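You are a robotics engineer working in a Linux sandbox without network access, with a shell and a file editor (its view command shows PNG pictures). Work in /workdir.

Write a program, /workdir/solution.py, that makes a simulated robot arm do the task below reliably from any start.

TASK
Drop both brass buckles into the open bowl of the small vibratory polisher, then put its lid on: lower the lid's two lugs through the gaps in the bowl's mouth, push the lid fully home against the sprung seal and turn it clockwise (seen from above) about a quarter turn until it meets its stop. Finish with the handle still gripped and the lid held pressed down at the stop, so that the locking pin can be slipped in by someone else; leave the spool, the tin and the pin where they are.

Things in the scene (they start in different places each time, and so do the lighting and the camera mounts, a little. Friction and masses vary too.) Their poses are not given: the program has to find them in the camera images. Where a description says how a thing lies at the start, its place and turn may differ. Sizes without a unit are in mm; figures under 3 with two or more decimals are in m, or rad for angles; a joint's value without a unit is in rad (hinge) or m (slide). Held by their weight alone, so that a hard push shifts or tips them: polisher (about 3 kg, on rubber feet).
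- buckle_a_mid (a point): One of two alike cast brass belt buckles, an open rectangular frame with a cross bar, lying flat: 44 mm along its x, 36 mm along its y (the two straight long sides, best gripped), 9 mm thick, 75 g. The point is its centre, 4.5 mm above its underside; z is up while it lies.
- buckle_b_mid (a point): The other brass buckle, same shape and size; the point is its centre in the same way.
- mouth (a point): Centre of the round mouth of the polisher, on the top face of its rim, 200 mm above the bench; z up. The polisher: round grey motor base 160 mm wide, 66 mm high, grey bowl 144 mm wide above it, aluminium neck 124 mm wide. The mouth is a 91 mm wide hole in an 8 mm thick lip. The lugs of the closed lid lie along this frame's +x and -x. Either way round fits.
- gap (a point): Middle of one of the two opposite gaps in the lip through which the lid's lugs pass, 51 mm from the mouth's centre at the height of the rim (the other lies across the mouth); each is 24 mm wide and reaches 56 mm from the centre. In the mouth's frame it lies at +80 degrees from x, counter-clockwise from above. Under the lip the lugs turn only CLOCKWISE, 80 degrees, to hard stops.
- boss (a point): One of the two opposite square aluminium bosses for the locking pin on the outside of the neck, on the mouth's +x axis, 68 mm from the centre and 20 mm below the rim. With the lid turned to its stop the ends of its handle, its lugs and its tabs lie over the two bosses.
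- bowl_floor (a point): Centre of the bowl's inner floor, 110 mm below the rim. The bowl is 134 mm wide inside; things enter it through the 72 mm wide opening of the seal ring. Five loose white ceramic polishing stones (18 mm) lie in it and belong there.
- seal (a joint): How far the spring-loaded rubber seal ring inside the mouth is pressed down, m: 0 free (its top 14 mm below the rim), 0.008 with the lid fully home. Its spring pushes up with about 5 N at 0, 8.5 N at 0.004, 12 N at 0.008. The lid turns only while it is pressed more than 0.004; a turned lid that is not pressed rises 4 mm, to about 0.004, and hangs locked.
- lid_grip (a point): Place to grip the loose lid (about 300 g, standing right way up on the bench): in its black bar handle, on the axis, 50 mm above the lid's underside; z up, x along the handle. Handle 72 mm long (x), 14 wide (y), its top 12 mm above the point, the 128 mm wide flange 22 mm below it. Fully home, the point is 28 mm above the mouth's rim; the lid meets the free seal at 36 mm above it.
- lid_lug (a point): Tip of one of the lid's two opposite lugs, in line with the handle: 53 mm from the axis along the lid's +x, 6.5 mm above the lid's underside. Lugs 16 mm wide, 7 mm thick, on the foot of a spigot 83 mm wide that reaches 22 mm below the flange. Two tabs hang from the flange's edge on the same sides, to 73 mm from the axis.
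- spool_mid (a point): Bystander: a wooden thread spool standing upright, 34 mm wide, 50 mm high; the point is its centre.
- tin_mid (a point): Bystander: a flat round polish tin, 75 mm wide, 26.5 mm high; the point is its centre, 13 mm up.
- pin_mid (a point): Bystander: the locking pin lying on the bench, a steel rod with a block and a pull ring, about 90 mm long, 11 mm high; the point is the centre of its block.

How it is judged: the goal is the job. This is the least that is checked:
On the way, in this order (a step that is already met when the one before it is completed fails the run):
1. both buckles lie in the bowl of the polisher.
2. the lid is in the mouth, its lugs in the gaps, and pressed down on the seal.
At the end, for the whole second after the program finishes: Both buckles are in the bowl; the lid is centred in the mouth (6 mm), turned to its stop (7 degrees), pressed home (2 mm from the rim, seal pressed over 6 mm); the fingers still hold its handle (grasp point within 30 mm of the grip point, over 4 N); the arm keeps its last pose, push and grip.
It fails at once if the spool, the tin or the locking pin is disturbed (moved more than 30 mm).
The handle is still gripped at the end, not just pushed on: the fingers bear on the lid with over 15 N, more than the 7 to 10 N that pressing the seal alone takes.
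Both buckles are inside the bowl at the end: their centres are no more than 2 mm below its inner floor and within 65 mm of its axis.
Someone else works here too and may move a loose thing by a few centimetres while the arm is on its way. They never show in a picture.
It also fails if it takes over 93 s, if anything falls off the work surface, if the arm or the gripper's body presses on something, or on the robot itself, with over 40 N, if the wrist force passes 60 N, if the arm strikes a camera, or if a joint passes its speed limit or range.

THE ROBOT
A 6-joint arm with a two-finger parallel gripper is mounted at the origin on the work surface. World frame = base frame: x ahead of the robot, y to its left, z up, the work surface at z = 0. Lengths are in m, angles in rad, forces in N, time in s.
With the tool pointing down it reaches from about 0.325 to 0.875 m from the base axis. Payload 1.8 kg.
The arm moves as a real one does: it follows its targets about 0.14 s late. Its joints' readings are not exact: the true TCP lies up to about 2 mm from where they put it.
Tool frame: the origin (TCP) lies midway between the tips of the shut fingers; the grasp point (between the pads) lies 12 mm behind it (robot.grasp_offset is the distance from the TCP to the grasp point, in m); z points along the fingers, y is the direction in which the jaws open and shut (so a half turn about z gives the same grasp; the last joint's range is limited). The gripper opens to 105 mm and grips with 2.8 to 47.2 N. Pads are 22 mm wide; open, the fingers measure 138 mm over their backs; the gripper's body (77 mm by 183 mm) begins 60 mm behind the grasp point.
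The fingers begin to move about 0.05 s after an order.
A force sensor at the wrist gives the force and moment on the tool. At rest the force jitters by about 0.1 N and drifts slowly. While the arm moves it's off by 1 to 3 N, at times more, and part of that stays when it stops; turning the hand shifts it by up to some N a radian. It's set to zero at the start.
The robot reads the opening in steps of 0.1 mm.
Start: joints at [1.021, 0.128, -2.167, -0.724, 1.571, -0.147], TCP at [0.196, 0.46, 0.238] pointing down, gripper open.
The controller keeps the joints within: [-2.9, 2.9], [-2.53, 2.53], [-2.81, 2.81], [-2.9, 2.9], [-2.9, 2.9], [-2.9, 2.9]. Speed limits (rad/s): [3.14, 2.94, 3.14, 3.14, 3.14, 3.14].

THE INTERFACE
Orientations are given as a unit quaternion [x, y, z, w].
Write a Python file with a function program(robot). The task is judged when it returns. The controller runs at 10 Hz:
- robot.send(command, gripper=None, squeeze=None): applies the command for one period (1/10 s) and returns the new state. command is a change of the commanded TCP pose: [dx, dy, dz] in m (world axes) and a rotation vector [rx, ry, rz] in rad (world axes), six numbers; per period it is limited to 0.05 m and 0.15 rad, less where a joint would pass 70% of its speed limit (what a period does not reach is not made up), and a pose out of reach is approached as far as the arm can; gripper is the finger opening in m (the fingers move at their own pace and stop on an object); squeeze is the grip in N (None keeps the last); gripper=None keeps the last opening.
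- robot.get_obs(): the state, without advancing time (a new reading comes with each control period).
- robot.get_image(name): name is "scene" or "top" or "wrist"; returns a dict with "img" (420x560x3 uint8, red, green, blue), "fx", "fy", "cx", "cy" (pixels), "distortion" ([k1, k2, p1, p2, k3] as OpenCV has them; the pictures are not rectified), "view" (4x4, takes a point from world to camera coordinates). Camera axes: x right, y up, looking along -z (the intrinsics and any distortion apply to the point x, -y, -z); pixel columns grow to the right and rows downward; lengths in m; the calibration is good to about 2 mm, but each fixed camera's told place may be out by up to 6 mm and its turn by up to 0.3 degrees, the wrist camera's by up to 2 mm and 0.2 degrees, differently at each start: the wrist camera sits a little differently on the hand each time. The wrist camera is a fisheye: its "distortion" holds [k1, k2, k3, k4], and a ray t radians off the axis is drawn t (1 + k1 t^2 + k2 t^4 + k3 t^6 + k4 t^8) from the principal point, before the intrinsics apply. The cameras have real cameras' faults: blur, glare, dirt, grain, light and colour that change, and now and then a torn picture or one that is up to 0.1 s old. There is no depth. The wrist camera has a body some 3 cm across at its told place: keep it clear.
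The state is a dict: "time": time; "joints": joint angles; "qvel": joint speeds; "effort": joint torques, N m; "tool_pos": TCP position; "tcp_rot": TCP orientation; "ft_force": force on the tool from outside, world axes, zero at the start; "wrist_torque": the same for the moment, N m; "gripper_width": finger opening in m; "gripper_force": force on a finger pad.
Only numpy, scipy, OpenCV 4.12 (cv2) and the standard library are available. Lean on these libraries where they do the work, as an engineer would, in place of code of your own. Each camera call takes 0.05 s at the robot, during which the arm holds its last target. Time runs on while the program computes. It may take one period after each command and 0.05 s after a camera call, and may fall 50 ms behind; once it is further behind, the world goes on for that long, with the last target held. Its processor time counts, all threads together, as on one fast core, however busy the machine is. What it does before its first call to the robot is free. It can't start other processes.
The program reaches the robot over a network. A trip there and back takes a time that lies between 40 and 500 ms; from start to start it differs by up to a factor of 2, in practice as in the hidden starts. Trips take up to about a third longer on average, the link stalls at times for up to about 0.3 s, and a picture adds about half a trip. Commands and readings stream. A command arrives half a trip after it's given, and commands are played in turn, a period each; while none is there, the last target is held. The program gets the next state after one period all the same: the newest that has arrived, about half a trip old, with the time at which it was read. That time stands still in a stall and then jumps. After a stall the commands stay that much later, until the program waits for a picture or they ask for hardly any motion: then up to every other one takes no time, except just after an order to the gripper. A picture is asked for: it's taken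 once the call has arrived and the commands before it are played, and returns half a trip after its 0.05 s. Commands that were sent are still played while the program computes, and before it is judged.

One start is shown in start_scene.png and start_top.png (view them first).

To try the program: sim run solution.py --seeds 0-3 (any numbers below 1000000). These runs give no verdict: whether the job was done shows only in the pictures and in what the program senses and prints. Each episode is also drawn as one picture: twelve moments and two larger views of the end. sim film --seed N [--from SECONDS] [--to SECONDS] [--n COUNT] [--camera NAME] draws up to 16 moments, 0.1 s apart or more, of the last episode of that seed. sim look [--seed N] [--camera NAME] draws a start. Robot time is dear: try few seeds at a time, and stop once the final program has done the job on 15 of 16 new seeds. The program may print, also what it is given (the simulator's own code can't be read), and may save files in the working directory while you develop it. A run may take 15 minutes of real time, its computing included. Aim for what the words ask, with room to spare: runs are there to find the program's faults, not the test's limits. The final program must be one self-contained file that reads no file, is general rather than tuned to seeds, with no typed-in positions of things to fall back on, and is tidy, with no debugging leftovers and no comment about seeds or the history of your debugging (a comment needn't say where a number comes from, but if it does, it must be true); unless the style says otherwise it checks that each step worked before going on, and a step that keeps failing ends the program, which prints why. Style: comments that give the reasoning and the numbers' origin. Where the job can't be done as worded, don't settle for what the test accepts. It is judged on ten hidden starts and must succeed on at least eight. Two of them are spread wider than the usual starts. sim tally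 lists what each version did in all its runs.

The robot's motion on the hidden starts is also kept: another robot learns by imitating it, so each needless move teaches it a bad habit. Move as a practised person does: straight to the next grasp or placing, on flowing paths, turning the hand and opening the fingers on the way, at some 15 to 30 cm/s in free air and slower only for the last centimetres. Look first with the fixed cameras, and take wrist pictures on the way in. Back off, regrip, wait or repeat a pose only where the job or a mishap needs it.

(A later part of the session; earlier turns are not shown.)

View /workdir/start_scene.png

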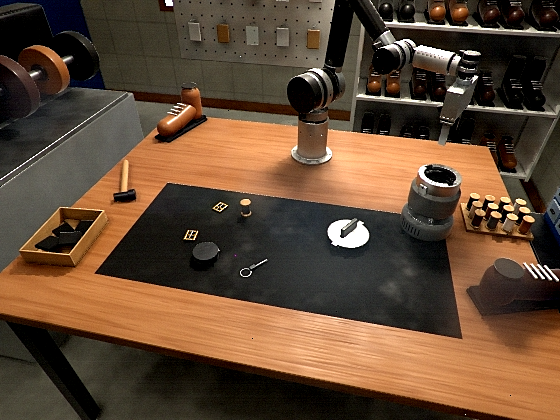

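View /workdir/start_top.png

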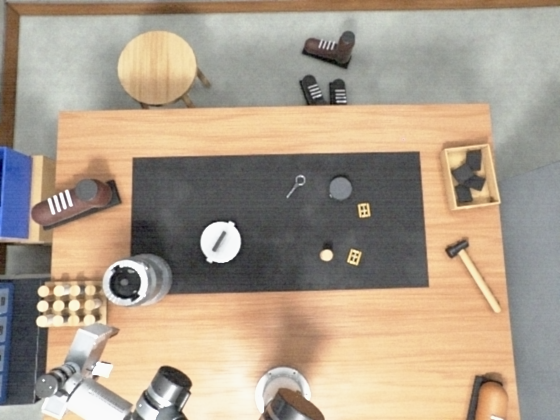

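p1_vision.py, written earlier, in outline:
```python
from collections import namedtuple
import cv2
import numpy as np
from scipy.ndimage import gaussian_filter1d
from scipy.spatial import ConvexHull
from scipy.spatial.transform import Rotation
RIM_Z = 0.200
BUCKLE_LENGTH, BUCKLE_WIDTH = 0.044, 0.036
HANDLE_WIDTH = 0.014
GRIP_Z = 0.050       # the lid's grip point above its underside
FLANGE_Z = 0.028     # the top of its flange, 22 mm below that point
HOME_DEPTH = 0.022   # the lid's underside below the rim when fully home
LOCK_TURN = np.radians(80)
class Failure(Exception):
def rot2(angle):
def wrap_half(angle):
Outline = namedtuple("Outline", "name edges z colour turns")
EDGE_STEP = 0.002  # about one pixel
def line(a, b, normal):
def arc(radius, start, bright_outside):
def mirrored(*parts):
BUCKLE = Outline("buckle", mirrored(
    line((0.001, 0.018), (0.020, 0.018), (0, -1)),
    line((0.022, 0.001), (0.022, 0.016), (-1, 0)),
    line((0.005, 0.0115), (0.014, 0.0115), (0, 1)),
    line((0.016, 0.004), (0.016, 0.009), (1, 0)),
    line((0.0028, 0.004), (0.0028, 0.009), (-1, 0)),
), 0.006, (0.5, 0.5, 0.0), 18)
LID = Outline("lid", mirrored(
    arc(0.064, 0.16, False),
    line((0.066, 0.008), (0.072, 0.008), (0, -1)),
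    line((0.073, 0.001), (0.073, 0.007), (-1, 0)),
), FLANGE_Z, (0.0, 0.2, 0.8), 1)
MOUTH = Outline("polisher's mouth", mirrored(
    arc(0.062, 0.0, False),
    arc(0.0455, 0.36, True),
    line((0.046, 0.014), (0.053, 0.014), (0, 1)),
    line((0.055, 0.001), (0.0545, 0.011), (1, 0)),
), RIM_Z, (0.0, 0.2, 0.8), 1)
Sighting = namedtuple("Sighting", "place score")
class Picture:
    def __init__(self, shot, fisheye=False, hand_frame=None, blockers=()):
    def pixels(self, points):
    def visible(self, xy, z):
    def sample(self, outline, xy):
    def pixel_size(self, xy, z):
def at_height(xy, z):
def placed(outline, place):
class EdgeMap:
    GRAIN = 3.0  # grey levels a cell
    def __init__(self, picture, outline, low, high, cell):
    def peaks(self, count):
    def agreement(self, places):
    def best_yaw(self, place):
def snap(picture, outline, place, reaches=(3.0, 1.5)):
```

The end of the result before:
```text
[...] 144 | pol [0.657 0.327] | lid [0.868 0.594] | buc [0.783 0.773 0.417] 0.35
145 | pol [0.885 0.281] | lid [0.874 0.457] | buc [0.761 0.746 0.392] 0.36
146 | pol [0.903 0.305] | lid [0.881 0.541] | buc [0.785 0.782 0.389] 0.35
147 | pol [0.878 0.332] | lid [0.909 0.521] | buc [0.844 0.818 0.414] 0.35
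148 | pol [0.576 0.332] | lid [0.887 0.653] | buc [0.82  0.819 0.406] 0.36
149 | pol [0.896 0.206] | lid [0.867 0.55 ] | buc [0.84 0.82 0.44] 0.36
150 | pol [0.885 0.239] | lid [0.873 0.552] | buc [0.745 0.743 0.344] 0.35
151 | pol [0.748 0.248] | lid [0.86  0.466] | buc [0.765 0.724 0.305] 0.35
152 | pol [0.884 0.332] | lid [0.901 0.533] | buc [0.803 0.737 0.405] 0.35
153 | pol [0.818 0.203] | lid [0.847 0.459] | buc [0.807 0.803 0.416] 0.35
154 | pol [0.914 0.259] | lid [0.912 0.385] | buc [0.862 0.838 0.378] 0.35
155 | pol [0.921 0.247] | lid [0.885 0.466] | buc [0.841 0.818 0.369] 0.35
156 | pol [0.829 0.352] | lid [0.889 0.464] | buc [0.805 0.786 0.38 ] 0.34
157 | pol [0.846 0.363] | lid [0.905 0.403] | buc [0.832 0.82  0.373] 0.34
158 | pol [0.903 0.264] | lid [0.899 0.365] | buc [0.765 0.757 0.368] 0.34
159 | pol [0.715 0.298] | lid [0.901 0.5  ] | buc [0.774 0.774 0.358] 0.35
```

View /workdir/v3.png

View /workdir/pics/part_0_1.png

```bash
cd /workdir; cat > tw.py <<'E'
from p1_vision import *
import pickle,glob,time
np.set_printoptions(precision=4,suppress=True,linewidth=200)
D=pickle.load(open('d/w1.pkl','rb'))
T=[]
def show(P,o,s,r):
    g=np.stack(np.meshgrid(np.linspace(-r,r,500),np.linspace(-r,r,500)),-1)+s.place[:2]
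    im=cv2.remap(P.rgb,P.pixels(at_height(g,o.z)),None,cv2.INTER_CUBIC).clip(0,255)
    im[~P.visible(g,o.z)]*=[.5,1,.5]
    im=np.ascontiguousarray(im.astype('u1')[...,::-1])
    for p in placed(o,s.place)[0]: cv2.circle(im,tuple(((p-s.place[:2]+r)/2/r*499).round().astype(int)),1,(0,0,255),-1)
    return im
if __name__=='__main__':
  for i,o,c in [(i,MOUTH,(.532,.335)) for i in (0,1,2,3,11)]+[(i,BUCKLE,(.489,-.104)) for i in (4,5)]+[(i,LID,(.475,.098)) for i in (3,6,7,8,9)]:
    sh,ob=D[i];H=np.eye(4);H[:3,:3]=Rotation.from_quat(ob['tcp_rot']).as_matrix();H[:3,3]=ob['tool_pos'];w=ob['gripper_width']/2
    B=[((-.04,-.092,-.2),(.04,.092,-.07)),((-.013,w,-.07),(.013,w+.017,0)),((-.013,-w-.017,-.07),(.013,-w,0))]
    if i==11:B.append(((-.075,-.064,.008),(.075,.064,.012)))
    t=time.process_time();P=Picture(sh,True,H,B);S=find(P,o,np.array(c)-.06,np.array(c)+.06,1);s=S[0]
    print(i,o.name,s.place[:2],np.degrees(wrap_half(s.place[2])).round(1),round(s.score,2),round(time.process_time()-t,3));T.append(show(P,o,s,.04 if o is BUCKLE else .09))
  cv2.imwrite('a.png',np.vstack([np.hstack(T[i:i+4]) for i in (0,4,8)]))
  D=pickle.load(open('d/p0.pkl','rb'))
  for n in('top','scene'):
    for o,k in((MOUTH,1),(LID,1),(BUCKLE,2)): print(n,o.name,[(s.place,round(s.score,2)) for s in find(Picture(D[n]),o,(.27,-.56),(.82,.56),k+1)])
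E
OMP_NUM_THREADS=1 python3 tw.py
```

View /workdir/a.png

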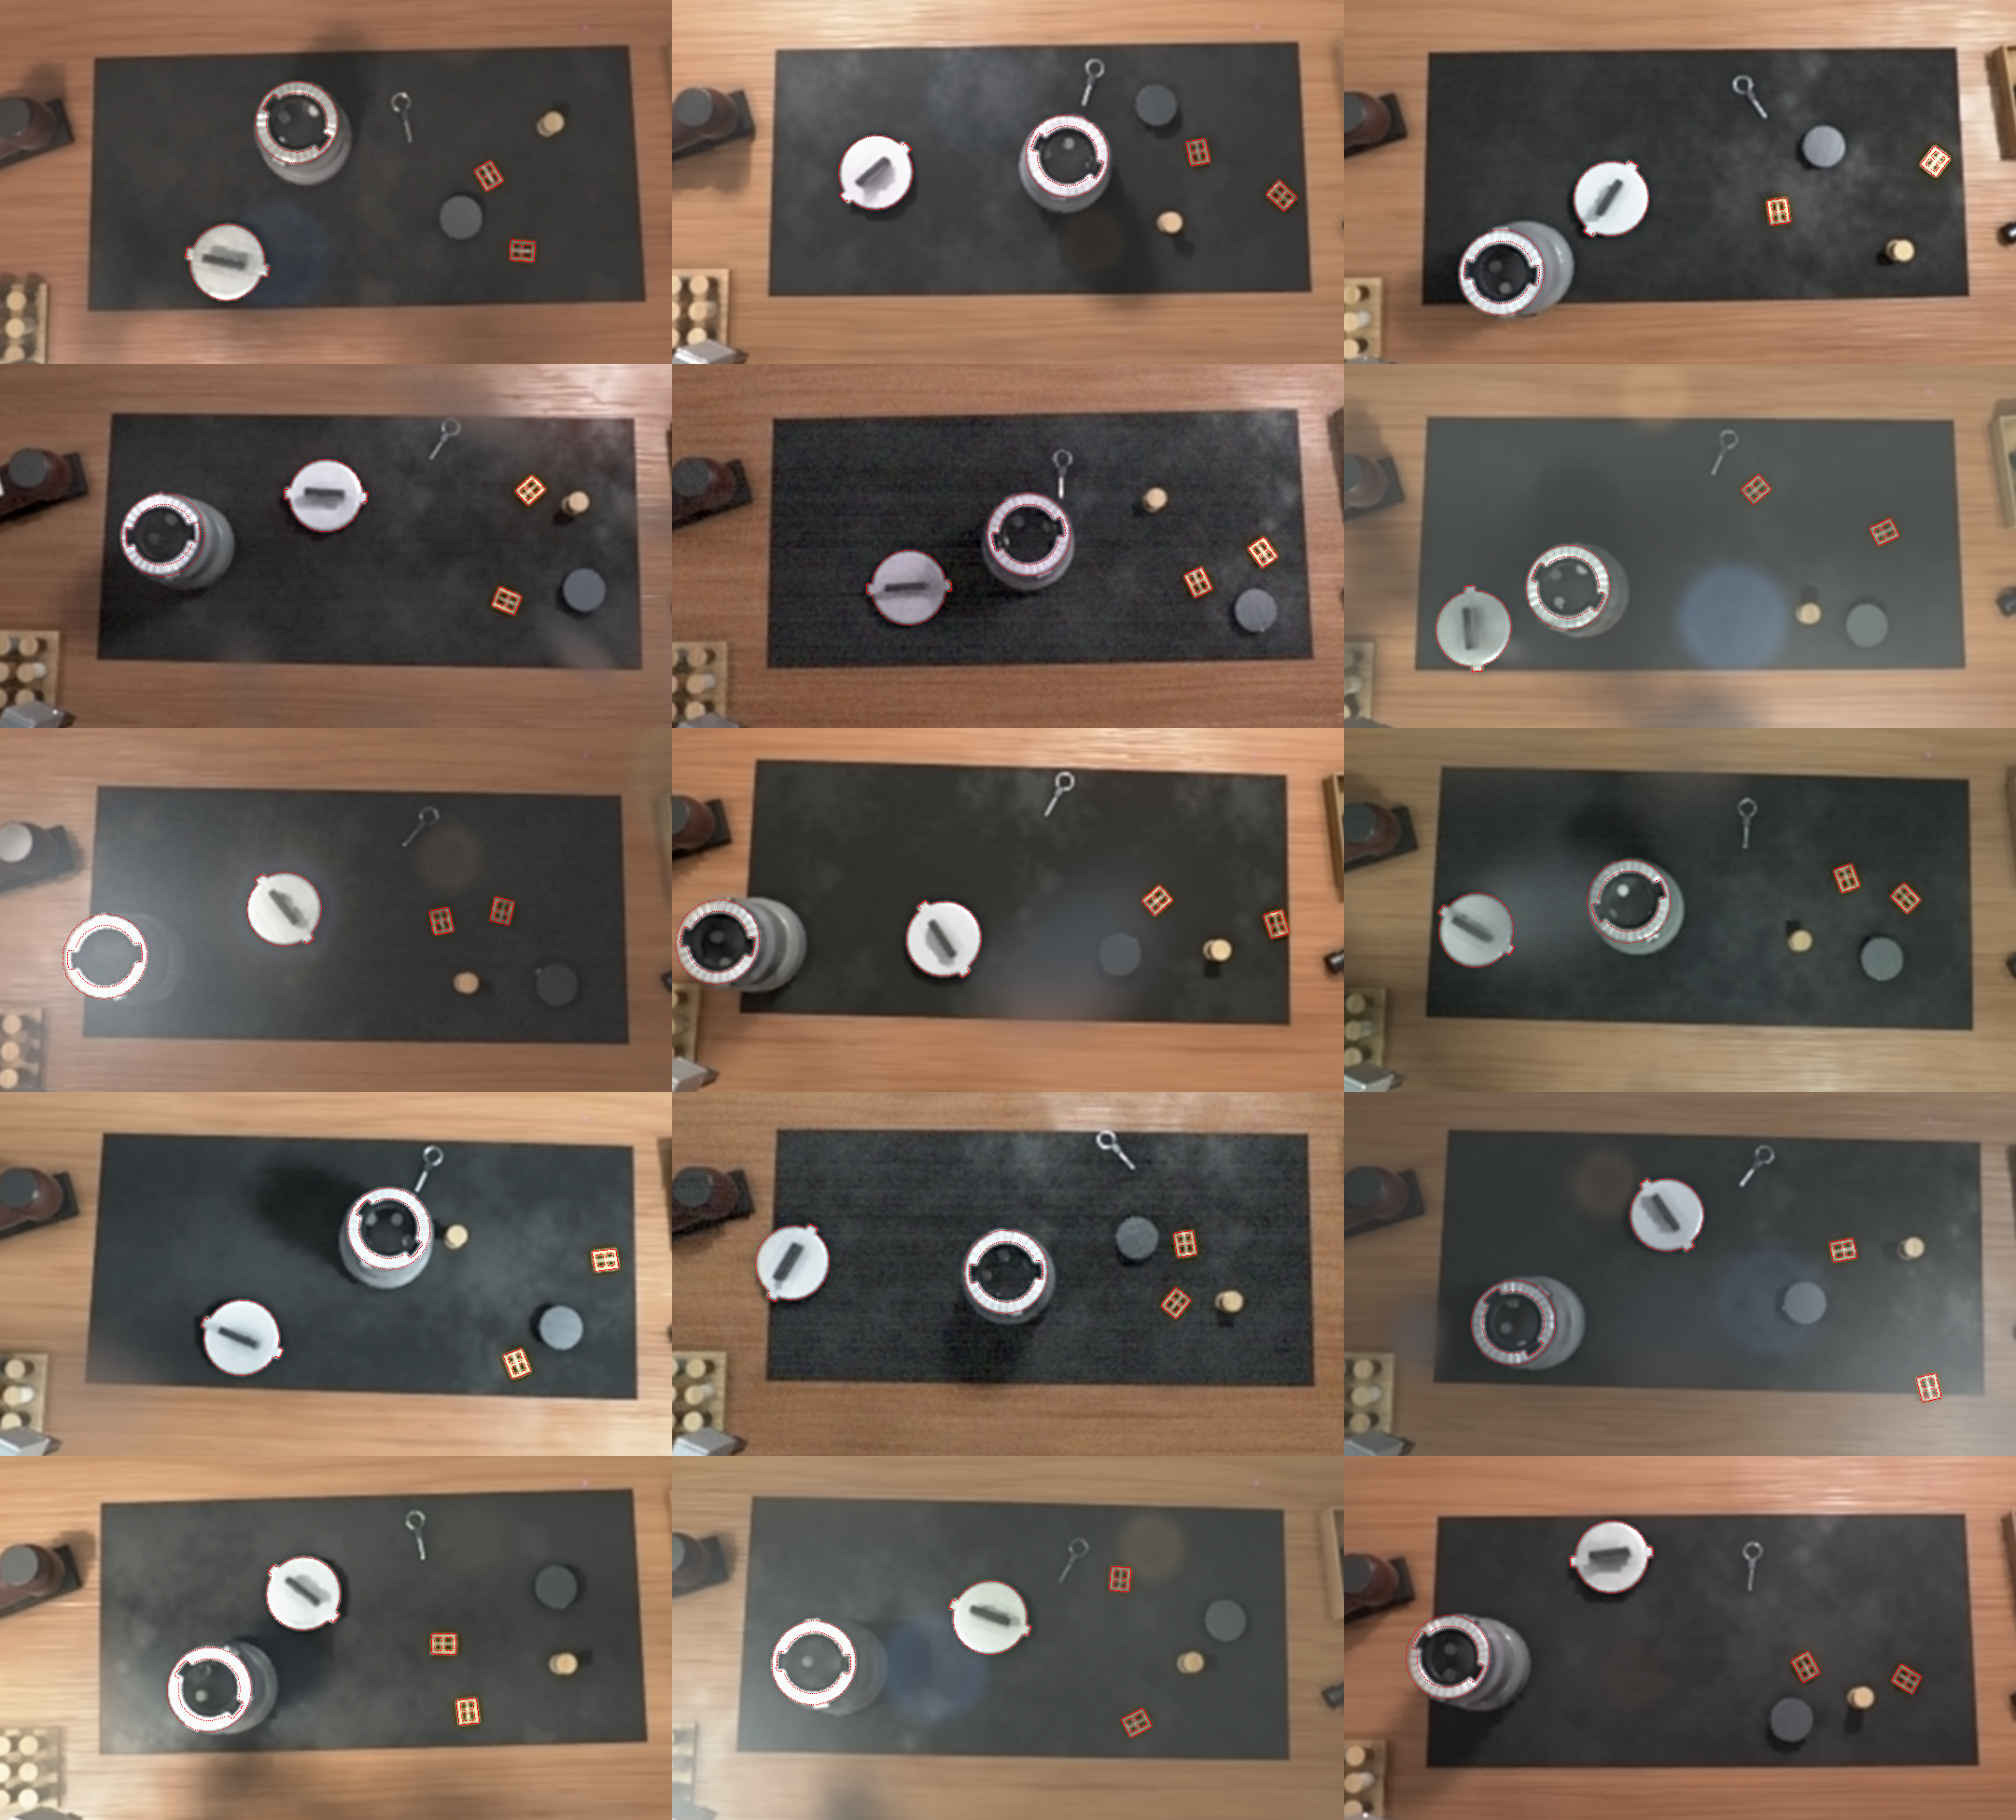

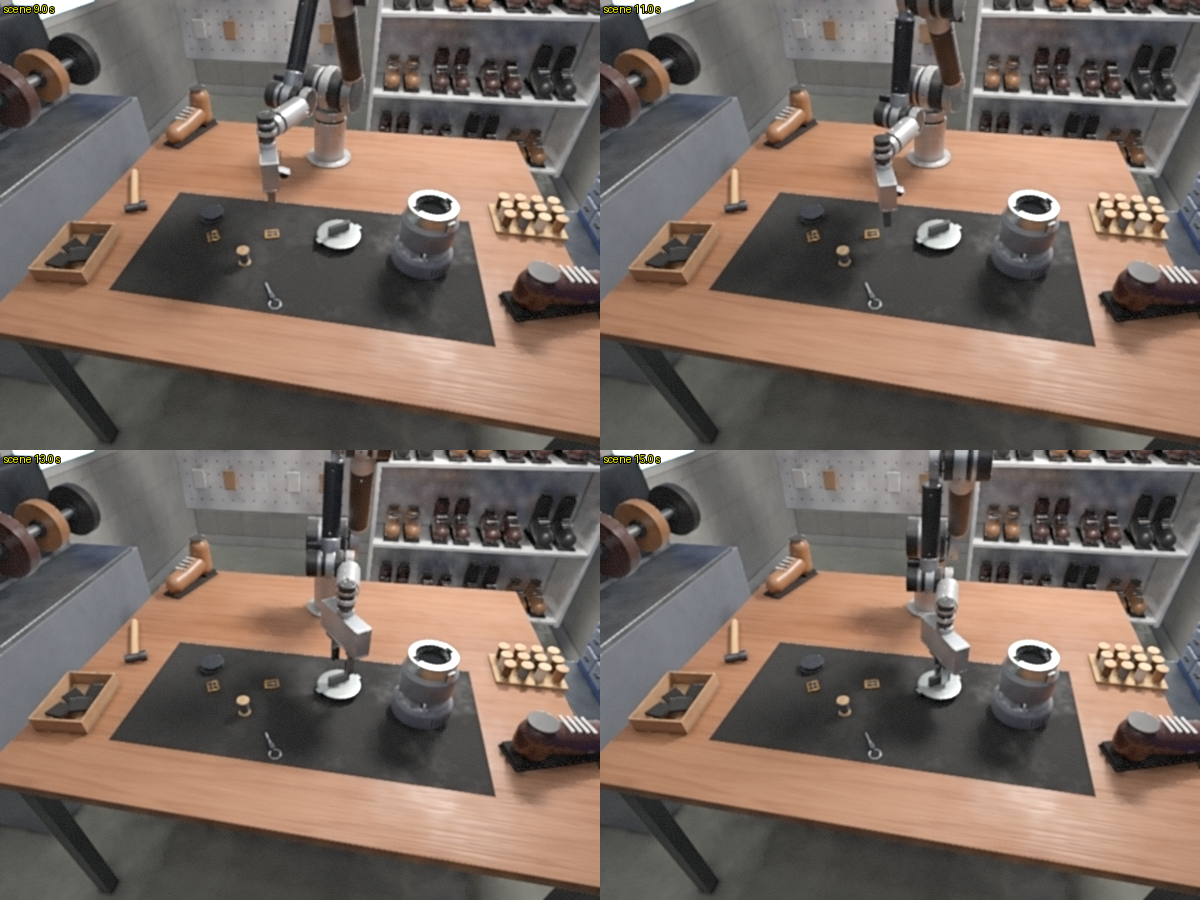

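```text
0 polisher's mouth [0.5212 0.3302] -58.7 0.94 0.018
1 polisher's mouth [0.5215 0.3292] -58.3 0.9 0.011
2 polisher's mouth [0.522  0.3272] -59.3 0.8 0.01
3 polisher's mouth [0.5215 0.331 ] -59.0 0.92 0.012
11 polisher's mouth [0.5211 0.3293] -58.9 0.89 0.014
4 buckle [ 0.4911 -0.1056] -73.1 0.92 0.028
5 buckle [ 0.491  -0.1055] -73.1 0.92 0.026
3 lid [0.4732 0.0953] -53.0 0.92 0.01
6 lid [0.4755 0.0957] -53.2 0.89 0.014
7 lid [0.4756 0.0954] -53.7 0.89 0.014
8 lid [0.4762 0.0947] -54.4 0.88 0.013
9 lid [0.4768 0.0968] -52.6 0.87 0.011
top polisher's mouth [(array([0.5216, 0.3333, 2.1206]), np.float64(0.91)), (array([0.5114, 0.2841, 2.9182]), np.float64(0.38))]
top lid [(array([0.4734, 0.0986, 2.2184]), np.float64(0.92)), (array([0.5298, 0.3853, 1.7856]), np.float64(0.42))]
top buckle [(array([ 0.4887, -0.1032,  1.8738]), np.float64(0.82)), (array([ 0.5291, -0.2781,  0.5456]), np.float64(0.81)), (array([ 0.7419, -0.0368,  1.0694]), np.float64(0.35))]
scene polisher's mouth [(array([0.534 , 0.3266, 2.1141]), np.float64(0.92)), (array([0.3402, 0.039 , 2.5796]), np.float64(0.54))]
scene lid [(array([0.4884, 0.0929, 2.2209]), np.float64(0.9)), (array([0.3941, 0.3557, 0.94  ]), np.float64(0.37))]
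scene buckle [(array([ 0.4987, -0.109 ,  1.8894]), np.float64(0.86)), (array([ 0.5397, -0.2837,  0.5245]), np.float64(0.84)), (array([0.7918, 0.5088, 1.5863]), np.float64(0.42))]
```

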